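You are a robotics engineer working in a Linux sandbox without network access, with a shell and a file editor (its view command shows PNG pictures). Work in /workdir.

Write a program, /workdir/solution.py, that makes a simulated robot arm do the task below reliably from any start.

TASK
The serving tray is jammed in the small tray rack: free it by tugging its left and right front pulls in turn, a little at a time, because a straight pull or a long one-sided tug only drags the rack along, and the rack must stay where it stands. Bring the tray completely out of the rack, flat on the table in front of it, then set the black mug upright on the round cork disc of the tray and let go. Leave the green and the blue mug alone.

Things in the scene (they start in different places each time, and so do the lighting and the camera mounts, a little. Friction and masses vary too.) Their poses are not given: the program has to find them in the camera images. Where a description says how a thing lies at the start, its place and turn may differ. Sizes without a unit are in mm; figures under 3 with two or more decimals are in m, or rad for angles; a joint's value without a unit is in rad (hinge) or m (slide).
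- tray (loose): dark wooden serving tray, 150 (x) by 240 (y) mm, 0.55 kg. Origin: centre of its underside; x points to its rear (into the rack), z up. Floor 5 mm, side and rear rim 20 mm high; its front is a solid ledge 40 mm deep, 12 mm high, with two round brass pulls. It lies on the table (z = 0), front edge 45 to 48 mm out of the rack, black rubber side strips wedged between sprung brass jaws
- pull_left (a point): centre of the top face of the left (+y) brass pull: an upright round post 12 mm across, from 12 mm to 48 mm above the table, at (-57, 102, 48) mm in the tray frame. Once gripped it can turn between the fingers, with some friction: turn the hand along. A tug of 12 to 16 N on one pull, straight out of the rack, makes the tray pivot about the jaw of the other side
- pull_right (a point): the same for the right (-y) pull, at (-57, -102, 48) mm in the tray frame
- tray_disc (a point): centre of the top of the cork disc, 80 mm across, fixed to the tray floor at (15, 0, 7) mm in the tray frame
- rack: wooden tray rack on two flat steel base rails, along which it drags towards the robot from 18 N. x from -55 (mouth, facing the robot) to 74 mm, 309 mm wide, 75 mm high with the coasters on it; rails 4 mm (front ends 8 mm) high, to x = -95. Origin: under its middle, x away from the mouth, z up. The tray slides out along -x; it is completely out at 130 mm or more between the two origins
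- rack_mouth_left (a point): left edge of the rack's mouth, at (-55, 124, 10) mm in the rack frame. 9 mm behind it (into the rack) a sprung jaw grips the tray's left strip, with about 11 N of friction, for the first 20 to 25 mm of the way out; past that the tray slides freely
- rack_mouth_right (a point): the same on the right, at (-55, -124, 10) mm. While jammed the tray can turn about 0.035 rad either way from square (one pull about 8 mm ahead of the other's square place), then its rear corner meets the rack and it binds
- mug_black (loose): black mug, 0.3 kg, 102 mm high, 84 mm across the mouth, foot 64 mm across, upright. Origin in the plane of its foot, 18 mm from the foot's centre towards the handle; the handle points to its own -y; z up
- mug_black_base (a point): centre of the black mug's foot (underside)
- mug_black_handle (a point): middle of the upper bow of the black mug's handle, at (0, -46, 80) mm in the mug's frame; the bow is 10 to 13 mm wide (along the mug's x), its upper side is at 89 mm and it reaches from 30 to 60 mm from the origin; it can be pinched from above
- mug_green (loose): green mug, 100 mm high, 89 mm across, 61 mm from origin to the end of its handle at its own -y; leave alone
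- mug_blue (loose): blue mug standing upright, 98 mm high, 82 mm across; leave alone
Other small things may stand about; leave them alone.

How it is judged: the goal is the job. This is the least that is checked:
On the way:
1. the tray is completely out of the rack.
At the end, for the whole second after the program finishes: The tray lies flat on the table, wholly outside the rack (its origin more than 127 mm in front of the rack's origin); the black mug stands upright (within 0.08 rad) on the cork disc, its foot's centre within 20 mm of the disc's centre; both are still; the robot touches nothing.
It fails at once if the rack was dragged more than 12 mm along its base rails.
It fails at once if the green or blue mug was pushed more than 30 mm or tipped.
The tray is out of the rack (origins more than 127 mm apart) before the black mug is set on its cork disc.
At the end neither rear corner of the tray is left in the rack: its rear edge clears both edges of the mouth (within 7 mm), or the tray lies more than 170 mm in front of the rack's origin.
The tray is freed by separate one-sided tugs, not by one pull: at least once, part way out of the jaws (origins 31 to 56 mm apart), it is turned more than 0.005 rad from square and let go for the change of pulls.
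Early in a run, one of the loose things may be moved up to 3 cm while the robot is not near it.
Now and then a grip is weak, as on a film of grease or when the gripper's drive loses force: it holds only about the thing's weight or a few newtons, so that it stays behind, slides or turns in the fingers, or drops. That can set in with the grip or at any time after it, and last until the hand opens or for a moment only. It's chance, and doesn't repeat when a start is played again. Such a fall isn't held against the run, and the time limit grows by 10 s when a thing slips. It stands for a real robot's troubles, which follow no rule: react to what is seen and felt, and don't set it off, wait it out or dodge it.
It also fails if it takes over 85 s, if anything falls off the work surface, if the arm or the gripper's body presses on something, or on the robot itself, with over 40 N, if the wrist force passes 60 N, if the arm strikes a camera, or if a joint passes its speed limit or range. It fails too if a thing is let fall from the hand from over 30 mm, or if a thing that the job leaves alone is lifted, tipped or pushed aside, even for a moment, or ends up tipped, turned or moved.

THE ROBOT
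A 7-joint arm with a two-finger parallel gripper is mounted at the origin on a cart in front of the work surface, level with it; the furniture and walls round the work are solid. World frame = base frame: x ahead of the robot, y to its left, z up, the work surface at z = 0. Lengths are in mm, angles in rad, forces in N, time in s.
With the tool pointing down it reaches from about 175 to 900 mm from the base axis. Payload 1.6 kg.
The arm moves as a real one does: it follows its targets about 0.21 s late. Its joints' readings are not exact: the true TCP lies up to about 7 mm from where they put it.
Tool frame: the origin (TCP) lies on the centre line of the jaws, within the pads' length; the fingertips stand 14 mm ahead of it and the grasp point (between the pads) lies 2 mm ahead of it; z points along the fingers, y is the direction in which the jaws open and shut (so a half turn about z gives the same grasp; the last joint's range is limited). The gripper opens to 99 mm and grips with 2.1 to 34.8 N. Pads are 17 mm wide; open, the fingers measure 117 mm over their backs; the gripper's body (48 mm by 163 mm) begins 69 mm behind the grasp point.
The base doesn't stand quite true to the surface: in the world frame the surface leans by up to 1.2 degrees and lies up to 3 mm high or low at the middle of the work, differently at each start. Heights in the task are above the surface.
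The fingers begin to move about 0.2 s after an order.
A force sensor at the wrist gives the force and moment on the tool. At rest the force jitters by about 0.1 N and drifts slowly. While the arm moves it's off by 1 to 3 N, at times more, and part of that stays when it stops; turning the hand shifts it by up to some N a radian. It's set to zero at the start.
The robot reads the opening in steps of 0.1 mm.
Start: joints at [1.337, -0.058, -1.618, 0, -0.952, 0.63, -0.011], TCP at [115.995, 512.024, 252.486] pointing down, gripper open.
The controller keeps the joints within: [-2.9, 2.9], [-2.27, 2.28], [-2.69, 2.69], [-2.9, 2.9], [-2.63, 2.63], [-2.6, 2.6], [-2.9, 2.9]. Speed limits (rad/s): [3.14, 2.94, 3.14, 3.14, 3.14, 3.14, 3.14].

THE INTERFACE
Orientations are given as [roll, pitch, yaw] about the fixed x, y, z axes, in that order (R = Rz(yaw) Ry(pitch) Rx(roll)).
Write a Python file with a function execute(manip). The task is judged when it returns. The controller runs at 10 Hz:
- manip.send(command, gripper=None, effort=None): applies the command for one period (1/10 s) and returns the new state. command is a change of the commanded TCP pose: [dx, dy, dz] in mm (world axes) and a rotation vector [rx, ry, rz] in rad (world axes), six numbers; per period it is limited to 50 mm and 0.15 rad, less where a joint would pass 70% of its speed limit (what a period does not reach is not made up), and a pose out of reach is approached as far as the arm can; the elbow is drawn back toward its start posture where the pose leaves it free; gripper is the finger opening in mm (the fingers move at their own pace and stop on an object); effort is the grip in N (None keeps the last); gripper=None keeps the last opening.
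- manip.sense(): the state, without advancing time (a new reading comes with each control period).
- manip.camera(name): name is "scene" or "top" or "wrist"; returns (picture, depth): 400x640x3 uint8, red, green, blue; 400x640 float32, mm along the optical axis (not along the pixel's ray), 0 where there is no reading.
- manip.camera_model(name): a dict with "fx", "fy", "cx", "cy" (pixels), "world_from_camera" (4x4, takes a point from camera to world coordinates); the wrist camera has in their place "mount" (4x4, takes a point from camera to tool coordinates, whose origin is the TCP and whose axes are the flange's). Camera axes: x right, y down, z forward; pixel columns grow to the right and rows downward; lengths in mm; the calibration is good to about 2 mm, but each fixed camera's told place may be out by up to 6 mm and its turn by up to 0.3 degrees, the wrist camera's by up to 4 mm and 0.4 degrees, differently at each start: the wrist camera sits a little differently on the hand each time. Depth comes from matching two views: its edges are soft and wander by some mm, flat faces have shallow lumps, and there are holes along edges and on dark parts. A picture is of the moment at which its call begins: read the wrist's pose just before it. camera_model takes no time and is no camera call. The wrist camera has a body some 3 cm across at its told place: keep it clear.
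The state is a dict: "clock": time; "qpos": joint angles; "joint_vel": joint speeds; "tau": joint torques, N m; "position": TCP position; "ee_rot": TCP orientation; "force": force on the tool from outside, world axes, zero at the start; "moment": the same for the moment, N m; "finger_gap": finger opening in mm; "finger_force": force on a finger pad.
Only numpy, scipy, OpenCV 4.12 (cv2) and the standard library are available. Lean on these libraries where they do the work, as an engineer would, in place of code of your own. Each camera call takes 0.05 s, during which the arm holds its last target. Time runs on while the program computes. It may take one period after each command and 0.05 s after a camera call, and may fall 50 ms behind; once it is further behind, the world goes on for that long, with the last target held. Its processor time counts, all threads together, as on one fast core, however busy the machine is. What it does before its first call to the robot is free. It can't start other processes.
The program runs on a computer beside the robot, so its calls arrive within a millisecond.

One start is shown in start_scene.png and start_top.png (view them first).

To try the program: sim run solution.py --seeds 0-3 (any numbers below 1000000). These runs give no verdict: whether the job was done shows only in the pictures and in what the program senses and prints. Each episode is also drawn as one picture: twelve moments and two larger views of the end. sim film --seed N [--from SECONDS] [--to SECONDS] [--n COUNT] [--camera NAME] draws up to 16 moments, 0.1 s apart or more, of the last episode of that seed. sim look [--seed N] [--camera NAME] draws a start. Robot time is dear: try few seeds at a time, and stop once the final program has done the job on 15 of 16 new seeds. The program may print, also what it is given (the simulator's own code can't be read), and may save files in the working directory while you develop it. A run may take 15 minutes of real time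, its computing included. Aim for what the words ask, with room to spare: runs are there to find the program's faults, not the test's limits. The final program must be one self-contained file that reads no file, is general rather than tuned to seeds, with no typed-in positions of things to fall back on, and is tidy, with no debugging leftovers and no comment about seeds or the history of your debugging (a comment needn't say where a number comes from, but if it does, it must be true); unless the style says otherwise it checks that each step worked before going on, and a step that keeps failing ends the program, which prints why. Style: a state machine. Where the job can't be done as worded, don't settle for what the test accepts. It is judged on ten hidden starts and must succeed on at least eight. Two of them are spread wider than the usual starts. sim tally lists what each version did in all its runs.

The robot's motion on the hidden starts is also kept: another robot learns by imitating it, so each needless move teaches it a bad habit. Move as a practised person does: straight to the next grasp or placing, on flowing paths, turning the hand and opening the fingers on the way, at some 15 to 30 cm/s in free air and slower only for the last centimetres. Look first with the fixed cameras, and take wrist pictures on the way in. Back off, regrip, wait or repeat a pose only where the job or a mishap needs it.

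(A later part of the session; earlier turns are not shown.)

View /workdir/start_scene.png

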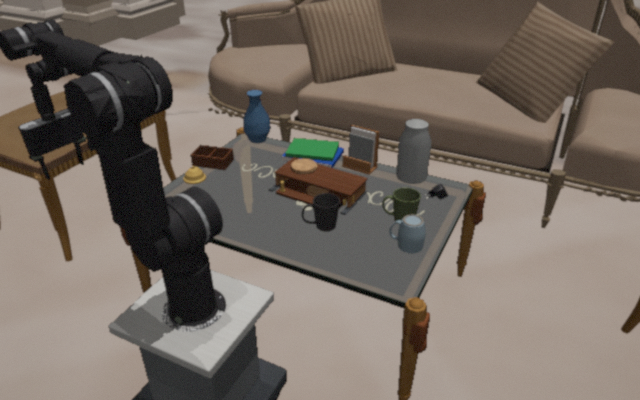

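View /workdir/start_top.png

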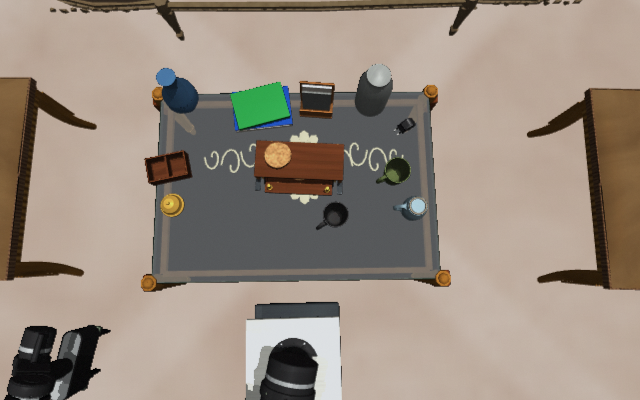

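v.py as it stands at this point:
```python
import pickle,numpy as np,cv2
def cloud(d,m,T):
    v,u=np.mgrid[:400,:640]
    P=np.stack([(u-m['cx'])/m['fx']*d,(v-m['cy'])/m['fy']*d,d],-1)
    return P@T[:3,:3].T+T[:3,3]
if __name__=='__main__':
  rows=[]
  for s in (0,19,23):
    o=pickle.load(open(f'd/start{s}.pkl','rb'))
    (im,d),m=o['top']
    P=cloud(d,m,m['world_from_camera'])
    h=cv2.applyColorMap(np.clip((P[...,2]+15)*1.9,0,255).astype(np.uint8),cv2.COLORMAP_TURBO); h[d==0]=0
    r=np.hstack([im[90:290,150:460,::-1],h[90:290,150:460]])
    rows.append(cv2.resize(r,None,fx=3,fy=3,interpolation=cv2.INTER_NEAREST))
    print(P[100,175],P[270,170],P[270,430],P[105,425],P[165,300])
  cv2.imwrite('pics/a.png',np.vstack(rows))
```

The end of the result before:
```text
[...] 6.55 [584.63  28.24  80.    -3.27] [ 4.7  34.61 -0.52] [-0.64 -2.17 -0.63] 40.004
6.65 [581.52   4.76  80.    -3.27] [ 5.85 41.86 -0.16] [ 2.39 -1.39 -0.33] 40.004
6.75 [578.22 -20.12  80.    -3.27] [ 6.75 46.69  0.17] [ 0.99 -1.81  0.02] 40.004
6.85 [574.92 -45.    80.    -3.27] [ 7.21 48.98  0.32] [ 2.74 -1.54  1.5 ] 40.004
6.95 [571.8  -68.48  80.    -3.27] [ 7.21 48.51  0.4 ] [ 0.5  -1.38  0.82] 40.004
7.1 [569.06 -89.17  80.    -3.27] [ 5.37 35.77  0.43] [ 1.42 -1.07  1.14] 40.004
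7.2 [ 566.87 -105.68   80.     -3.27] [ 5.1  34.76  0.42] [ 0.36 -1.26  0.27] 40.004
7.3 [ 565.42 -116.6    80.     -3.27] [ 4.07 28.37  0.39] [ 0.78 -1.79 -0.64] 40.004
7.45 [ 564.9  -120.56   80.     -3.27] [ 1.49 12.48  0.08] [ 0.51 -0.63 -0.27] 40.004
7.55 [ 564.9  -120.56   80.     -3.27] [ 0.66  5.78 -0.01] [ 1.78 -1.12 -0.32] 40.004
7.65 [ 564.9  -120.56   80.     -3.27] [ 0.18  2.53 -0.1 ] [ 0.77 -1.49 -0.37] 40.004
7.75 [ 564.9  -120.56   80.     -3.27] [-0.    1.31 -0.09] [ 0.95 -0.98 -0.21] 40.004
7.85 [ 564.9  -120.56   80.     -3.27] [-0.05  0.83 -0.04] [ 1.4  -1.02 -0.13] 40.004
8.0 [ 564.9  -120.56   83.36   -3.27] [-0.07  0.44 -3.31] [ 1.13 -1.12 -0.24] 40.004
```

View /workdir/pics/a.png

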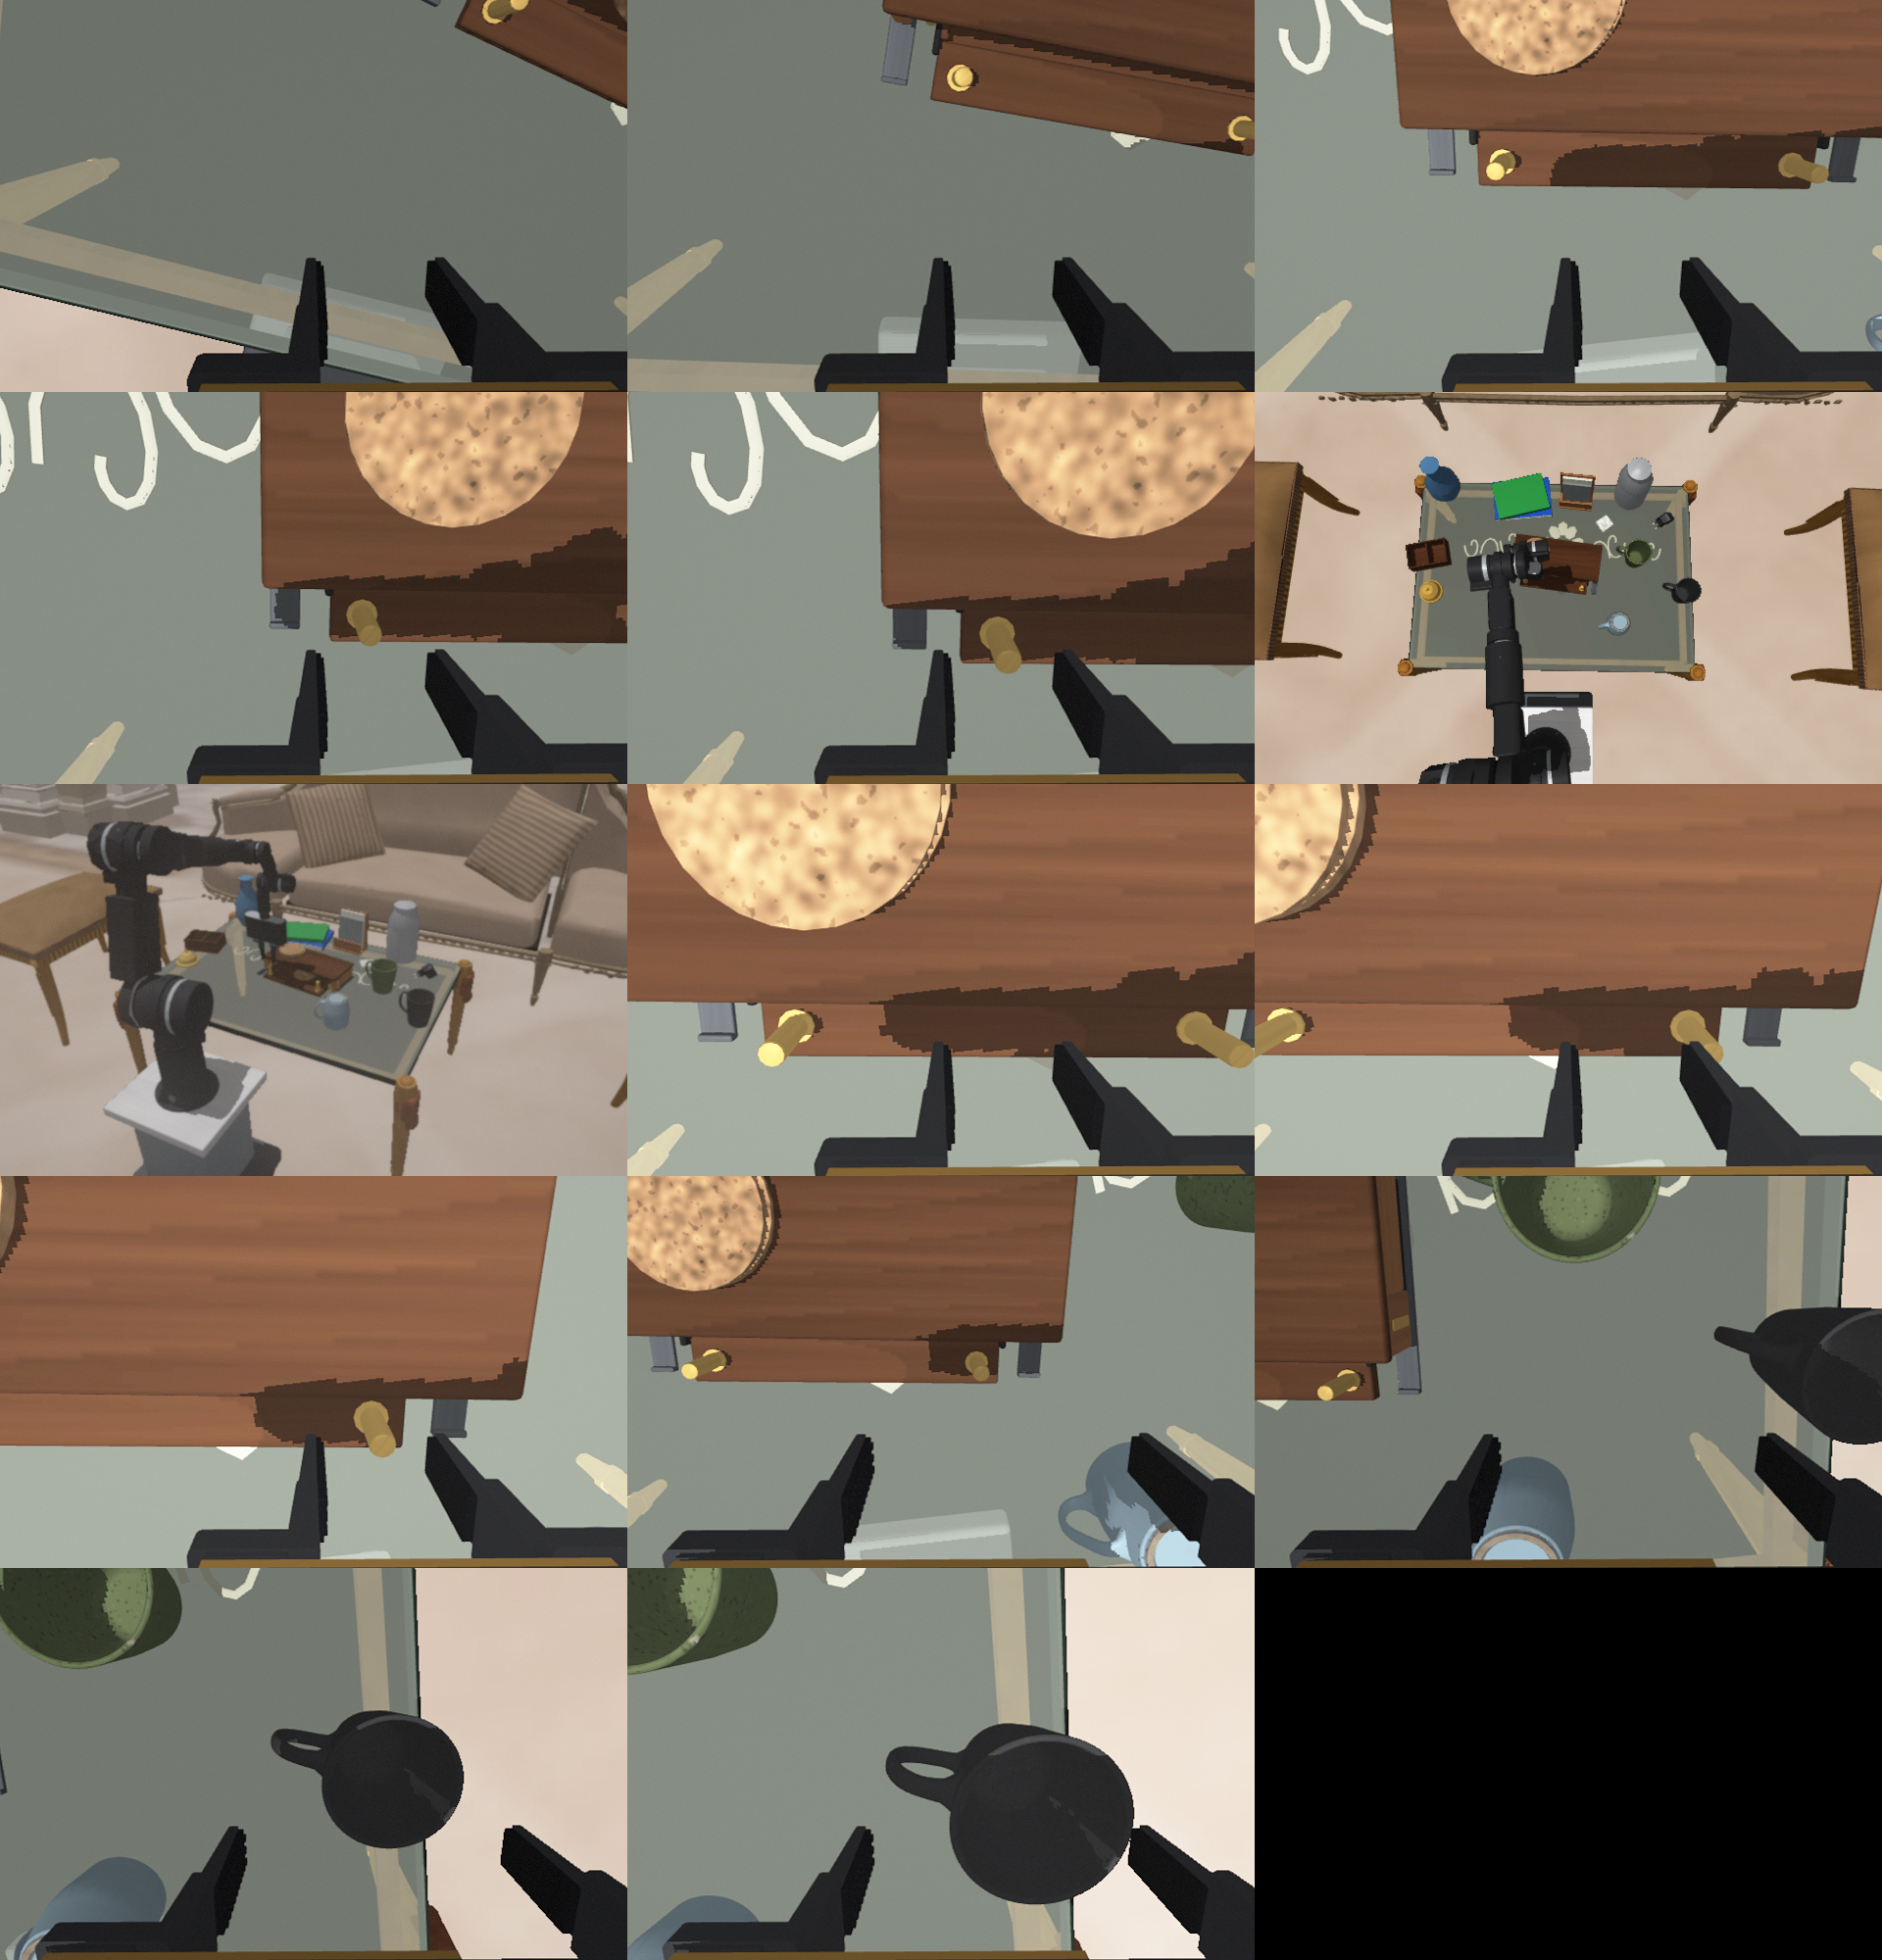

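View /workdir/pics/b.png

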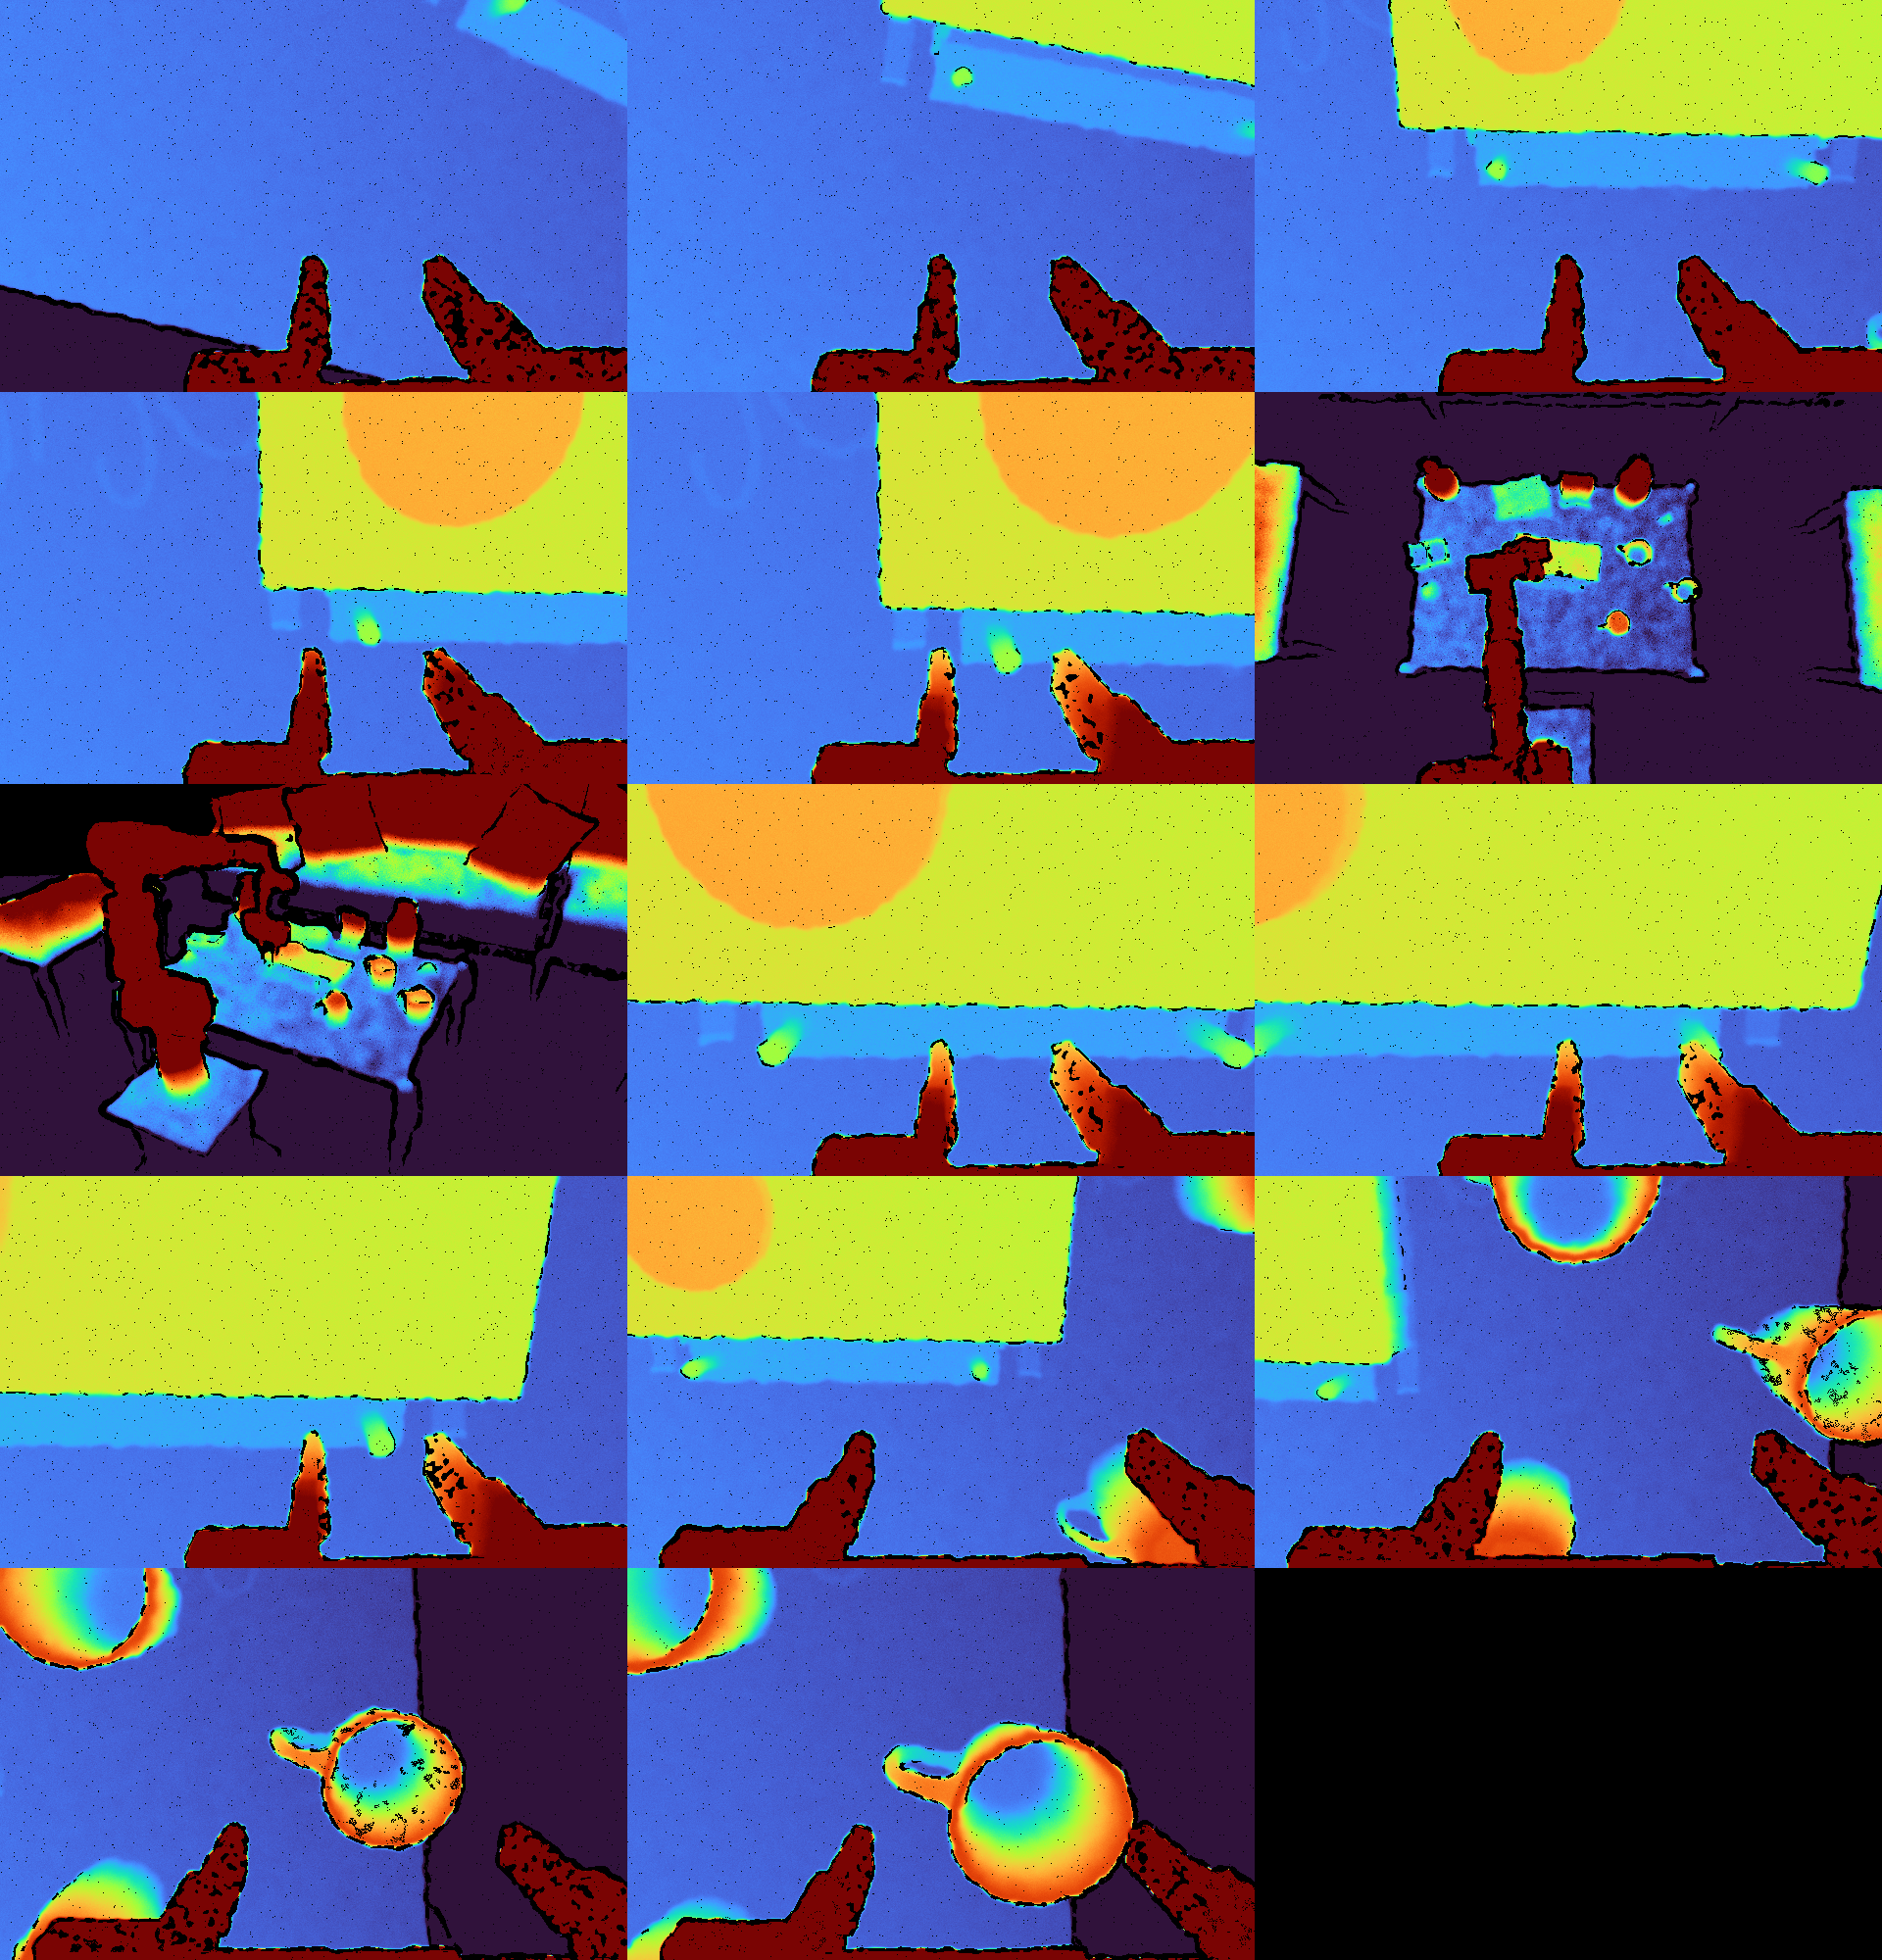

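```bash
cd /workdir; cat > v3.py <<'E'
import pickle,numpy as np,cv2
from v import cloud
from scipy.spatial.transform import Rotation as Rot
from scipy.optimize import least_squares
np.set_printoptions(precision=2,suppress=True,linewidth=200)
def fing(im,d,m,gap):
    P=cloud(d,m,m['mount']); ok=(d>0)&(P[...,2]<25)&(P[...,2]>-25)&(abs(P[...,0])<25)
    ok=cv2.erode(ok.astype(np.uint8),np.ones((3,3)))>0
    r=[]
    for sg in (1,-1):
        Q=P[ok&(P[...,1]*sg>0)]
        if len(Q)<10: r+=[0];continue
        q=Q[(Q[:,2]>-15)&(Q[:,2]<5)]
        r+=[len(Q),*np.percentile(q[:,0],[10,50,95]),*(np.percentile(q[:,1]*sg,[10,30,95])-gap/2),np.percentile(Q[:,2],99)]
    return np.array(r)
ims=[]
for s in range(24):
    o=pickle.load(open(f'd/start{s}.pkl','rb')); (im,d),m=o['wrist']; print(s,fing(im,d,m,99.1)); ims.append(im[200:,:,::-1])
out,log=pickle.load(open('d/ex1.pkl','rb'))
can=np.zeros((800,1920,3),np.uint8)
for i,(n,s,(im,d),m) in enumerate(out):
    if n!='wrist':continue
    print(i,fing(im,d,m,s['finger_gap']))
    T=np.eye(4);T[:3,:3]=Rot.from_euler('xyz',s['ee_rot']).as_matrix();T[:3,3]=s['position'];T=T@m['mount']
    P=cloud(d,m,T); Q=P[(d>0)&(abs(P[...,2])<12)][::7]
    A=np.c_[Q[:,:2]-[550,0],np.ones(len(Q))];k=np.ones(len(Q),bool)
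    for t in (5,3,2,1.5): c=np.linalg.lstsq(A[k],Q[k,2],rcond=None)[0];k=abs(A@c-Q[:,2])<t
    H=P[...,2]-(P[...,:2]-[550,0])@c[:2]-c[2]
    print('   plane',c*[1000,1000,1],[np.median(H[(H>a)&(H<b)]) for a,b in((9,15),(45,52),(58,68))])
    if i==4:
        F=cloud(d,m,m['mount']);F=F[(d>0)&(F[...,2]<17)]
        for a,x0 in ((0,200),(1,700)):
            u=(x0+F[:,a]*5).astype(int);v=(500+F[:,2]*5).astype(int);can[v.clip(0,799),u.clip(0,1919)]=255
    if i in(12,13):
        k=(d>0)&(H>8)&(H<110)&(np.hypot(P[...,0]-545,P[...,1]+457)<90)
        M=np.c_[P[k][:,:2],H[k]]
        for z in range(20,104,8):
            q=M[abs(M[:,2]-z)<3]; r=least_squares(lambda x:np.hypot(*(q[:,:2]-x[:2]).T)-x[2],[545,-457,38],loss='cauchy');print('    ',z,r.x,len(q))
        R=np.hypot(*(M[:,:2]-r.x[:2]).T); can[(700-M[:,2]*6).astype(int),(1250+R*6).astype(int),i-11]=255
cv2.imwrite('pics/a.png',np.vstack([can]+[np.hstack(ims[i:i+3]) for i in (0,3,6)]))
E
python3 v3.py 2>/dev/null
```

View /workdir/pics/a.png

```text
0 [1184.     -5.11   -4.29    6.94   -2.38   -1.92    3.85    9.27 2203.     -5.08   -0.21    8.73    2.12    2.59    9.15   12.04]
1 [1104.     -6.92   -4.15    7.33    1.36    1.72    7.18    9.19 2425.     -6.44   -2.89    6.15   -2.87   -2.37    2.88   10.55]
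2 [ 974.     -4.61   -3.36    7.22   -1.54   -0.98    5.52    7.92 2034.     -3.83   -0.02    8.47    1.38    1.78    6.49   11.93]
3 [ 982.     -8.57   -7.14    1.85   -1.41   -0.97    5.24    5.9  2008.     -7.72   -3.24    4.99    0.34    0.69    5.91    9.37]
4 [1062.     -8.31   -7.36    2.66   -0.92   -0.43    5.8    11.59 2226.     -8.03   -2.36    5.71    0.76    1.24    5.46   13.19]
5 [1067.    -10.81   -9.74    0.94   -2.03   -1.43    3.74   10.39 2486.     -9.88   -3.8     3.46    1.63    2.      7.11   12.37]
6 [1094.     -7.7    -6.09    4.04   -2.25   -1.78    3.9     9.7  2122.     -7.33   -2.86    5.77    1.63    2.      7.91    8.9 ]
7 [1111.     -7.37   -5.94    4.29    0.14    0.52    6.19    9.32 1977.     -7.66   -5.48    4.34   -0.65   -0.29    6.67   10.23]
8 [1024.     -7.41   -5.17    5.52    0.09    0.36    6.13    9.19 1906.     -6.69   -1.99    6.78   -1.02   -0.66    3.91    8.92]
9 [1090.     -8.03   -7.35    2.43   -2.56   -1.88    3.81    9.1  2148.     -7.11   -3.02    5.87    2.24    2.59    8.38   10.31]
10 [1083.     -5.99   -4.44    6.75    1.09    1.37    7.39    9.53 1864.     -5.64   -2.36    7.56   -2.33   -1.9     3.41   12.83]
11 [1118.     -4.86   -3.96    7.32   -2.17   -1.71    3.57   11.84 2044.     -5.11   -1.2     8.87    1.06    1.53    7.75   10.38]
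12 [ 959.     -8.74   -5.94    3.49   -0.9    -0.62    5.47    8.51 2368.     -8.5    -4.18    4.81    0.41    0.76    5.78    8.78]
13 [1099.     -8.16   -6.5     4.99   -3.19   -2.57    3.22    8.74 1982.     -7.34   -1.75    5.48    2.16    2.61    6.56    8.06]
14 [1104.     -5.96   -4.66    4.89   -2.12   -1.79    4.52    8.18 2078.     -6.07   -2.3     7.25    1.25    1.62    6.51   10.89]
15 [ 860.     -9.06   -8.06    3.55    2.44    2.88    7.91    8.09 1956.     -8.52   -2.91    4.3    -3.63   -3.24    2.5     6.97]
16 [1124.     -5.58   -3.83    6.18   -0.23    0.23    5.89    8.53 2053.     -4.95   -0.59    8.6    -0.2     0.19    5.57    9.77]
17 [ 858.    -10.58   -7.65    1.16   -0.45   -0.02    5.4     6.99 1954.     -9.64   -5.72    3.98   -0.46   -0.12    5.75    8.97]
18 [ 960.     -6.     -5.16    4.33   -1.65   -0.99    4.48    5.85 2010.     -5.12   -0.02    8.09    0.8     1.13    5.73    8.52]
19 [1485.     -7.32   -5.46    5.41    1.06    1.61    6.93    9.47 1959.     -6.2    -1.76    6.43   -1.79   -1.44    3.34    9.35]
20 [ 975.     -7.8    -6.16    5.01   -0.75   -0.43    5.14    7.22 2235.     -7.53   -4.22    5.72    0.58    0.99    6.09    9.95]
21 [1053.     -8.94   -8.25    2.54   -1.2    -0.06    6.1     9.91 1782.     -8.47   -3.03    4.65    0.48    0.85    6.1     9.54]
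22 [ 779.     -6.07   -4.33    4.26   -1.78   -1.43    5.9    11.7  2320.     -6.35   -2.56    6.68    0.7     1.13    6.85   11.71]
23 [1039.     -7.02   -6.02    5.63   -1.59   -1.19    4.6     6.27 1963.     -6.45   -1.53    6.93    0.76    1.11    5.62    6.92]
0 [ 457.     -5.42   -4.87    0.23   -0.97    0.79    4.64   12.87 1247.     -5.36   -3.64    8.62    2.07    2.42    8.29   10.74]
   plane [-11.16  14.59  -0.23] [np.float64(12.086346478893674), np.float64(47.48841057461725), np.float64(64.42510776476269)]
1 [ 547.     -5.28   -4.71   -0.46   -1.57   -0.25    4.17   11.43 1669.     -5.     -2.63    7.24    1.91    2.31    8.67    9.77]
   plane [-10.05  16.6    0.76] [np.float64(12.074130904254803), np.float64(48.104599437965064), np.float64(60.37354894535277)]
2 [ 705.     -5.36   -4.86   -1.05   -0.91    0.38    4.72   11.27 1802.     -5.33   -3.14    7.36    2.02    2.36    8.76   10.54]
   plane [-8.6  17.6   1.54] [np.float64(12.08398161855963), np.float64(48.03602171255057), np.float64(60.38310213896431)]
3 [ 641.     -5.29   -4.72   -0.81   -0.84    1.13    4.53   12.67 1475.     -5.18   -1.72    8.96    2.13    2.49    9.4    11.37]
   plane [-8.12 16.7   1.93] [np.float64(12.050870713473085), np.float64(48.08157665935612), np.float64(60.320649612248275)]
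4 [1466.     -5.52   -4.91   -0.67   -0.95    0.79    4.54   19.56 4762.     -5.48   -4.      8.62    2.      2.56    8.74   20.23]
   plane [-8.31 16.27  2.26] [np.float64(12.001298302624704), np.float64(48.08836991646065), np.float64(60.30266580615917)]
7 [4290.     -5.16   -4.6     1.53   -1.51    0.07    4.27   20.04 5896.     -5.35   -1.62    7.99    1.88    2.24    8.75   21.05]
   plane [-6.52 17.63  2.76] [np.float64(11.99458068935929), np.float64(47.920430448398996), np.float64(60.117812250326885)]
8 [4672.     -5.33   -4.86   -1.93   -0.63    0.8     4.52   20.52 5306.     -5.39   -3.89    7.      2.03    2.45    9.17   21.61]
   plane [-7.85 18.68  3.16] [np.float64(12.069144206818368), np.float64(48.76680451593117), np.float64(60.28390695716092)]
9 [4275.     -5.46   -4.98    2.15   -1.3     0.45    4.31   20.69 3686.     -5.37   -4.53    7.5     2.17    2.62    9.05   20.99]
   plane [-8.8  19.14  3.36] [np.float64(12.101364932340767), np.float64(48.3616468414714), np.float64(60.42244615910123)]
10 [1103.     -5.29   -4.37    5.77   -2.55   -1.85    3.92   10.37 2619.     -5.12   -0.44    8.71    2.2     2.69    8.43   11.39]
   plane [-8.86 19.27  2.38] [np.float64(12.098699684504574), np.float64(48.27891674996803), np.float64(60.45127940347425)]
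11 [1073.     -5.32   -4.21    7.11   -2.48   -1.97    3.77   11.4  2476.     -4.89   -1.61    8.02    2.33    2.76    9.58   12.16]
   plane [-7.78 21.43  4.52] [np.float64(11.910111786171365), np.float64(48.27204612985031), np.float64(60.416023349338346)]
12 [1070.     -5.24   -4.22    7.03   -2.5    -1.9     4.73   10.81 2142.     -5.     -1.48    7.21    2.04    2.47    7.64   10.69]
   plane [-7.2  22.28  6.15] [np.float64(11.25935805847789), np.float64(48.51857470526805), np.float64(63.16237572742735)]
     20 [ 538.78 -474.27   35.45] 757
     28 [ 548.25 -469.93   47.02] 639
     36 [ 534.03 -479.84   32.41] 572
     44 [ 533.88 -480.13   33.63] 610
     52 [ 533.45 -480.5    34.28] 604
     60 [ 533.57 -480.72   34.96] 630
     68 [ 533.93 -480.82   35.69] 754
     76 [ 533.89 -480.91   36.56] 934
     84 [ 533.94 -481.04   37.61] 1173
     92 [ 535.51 -480.07   40.03] 1574
     100 [ 534.95 -480.94   40.15] 1706
13 [1224.     -5.17   -4.33    5.6    -2.37   -1.44    5.11    9.82 2113.     -5.07   -2.68    8.78    2.02    2.5     8.36   11.51]
   plane [-7.55 22.23  6.64] [np.float64(11.361288865994695), np.float64(48.42319058100688), np.float64(63.15230680726751)]
     20 [ 538.59 -476.35   33.65] 1159
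     28 [ 548.91 -469.82   47.14] 1204
     36 [ 533.42 -480.54   32.19] 1103
     44 [ 535.37 -479.73   35.05] 1168
     52 [ 535.52 -479.88   35.93] 1116
     60 [ 535.6  -479.8    36.69] 1278
     68 [ 535.73 -480.05   37.26] 1500
     76 [ 535.52 -480.43   37.88] 1913
     84 [ 535.52 -480.65   38.64] 2205
     92 [ 535.81 -480.62   39.64] 2996
     100 [ 535.36 -481.01   40.14] 4078
```

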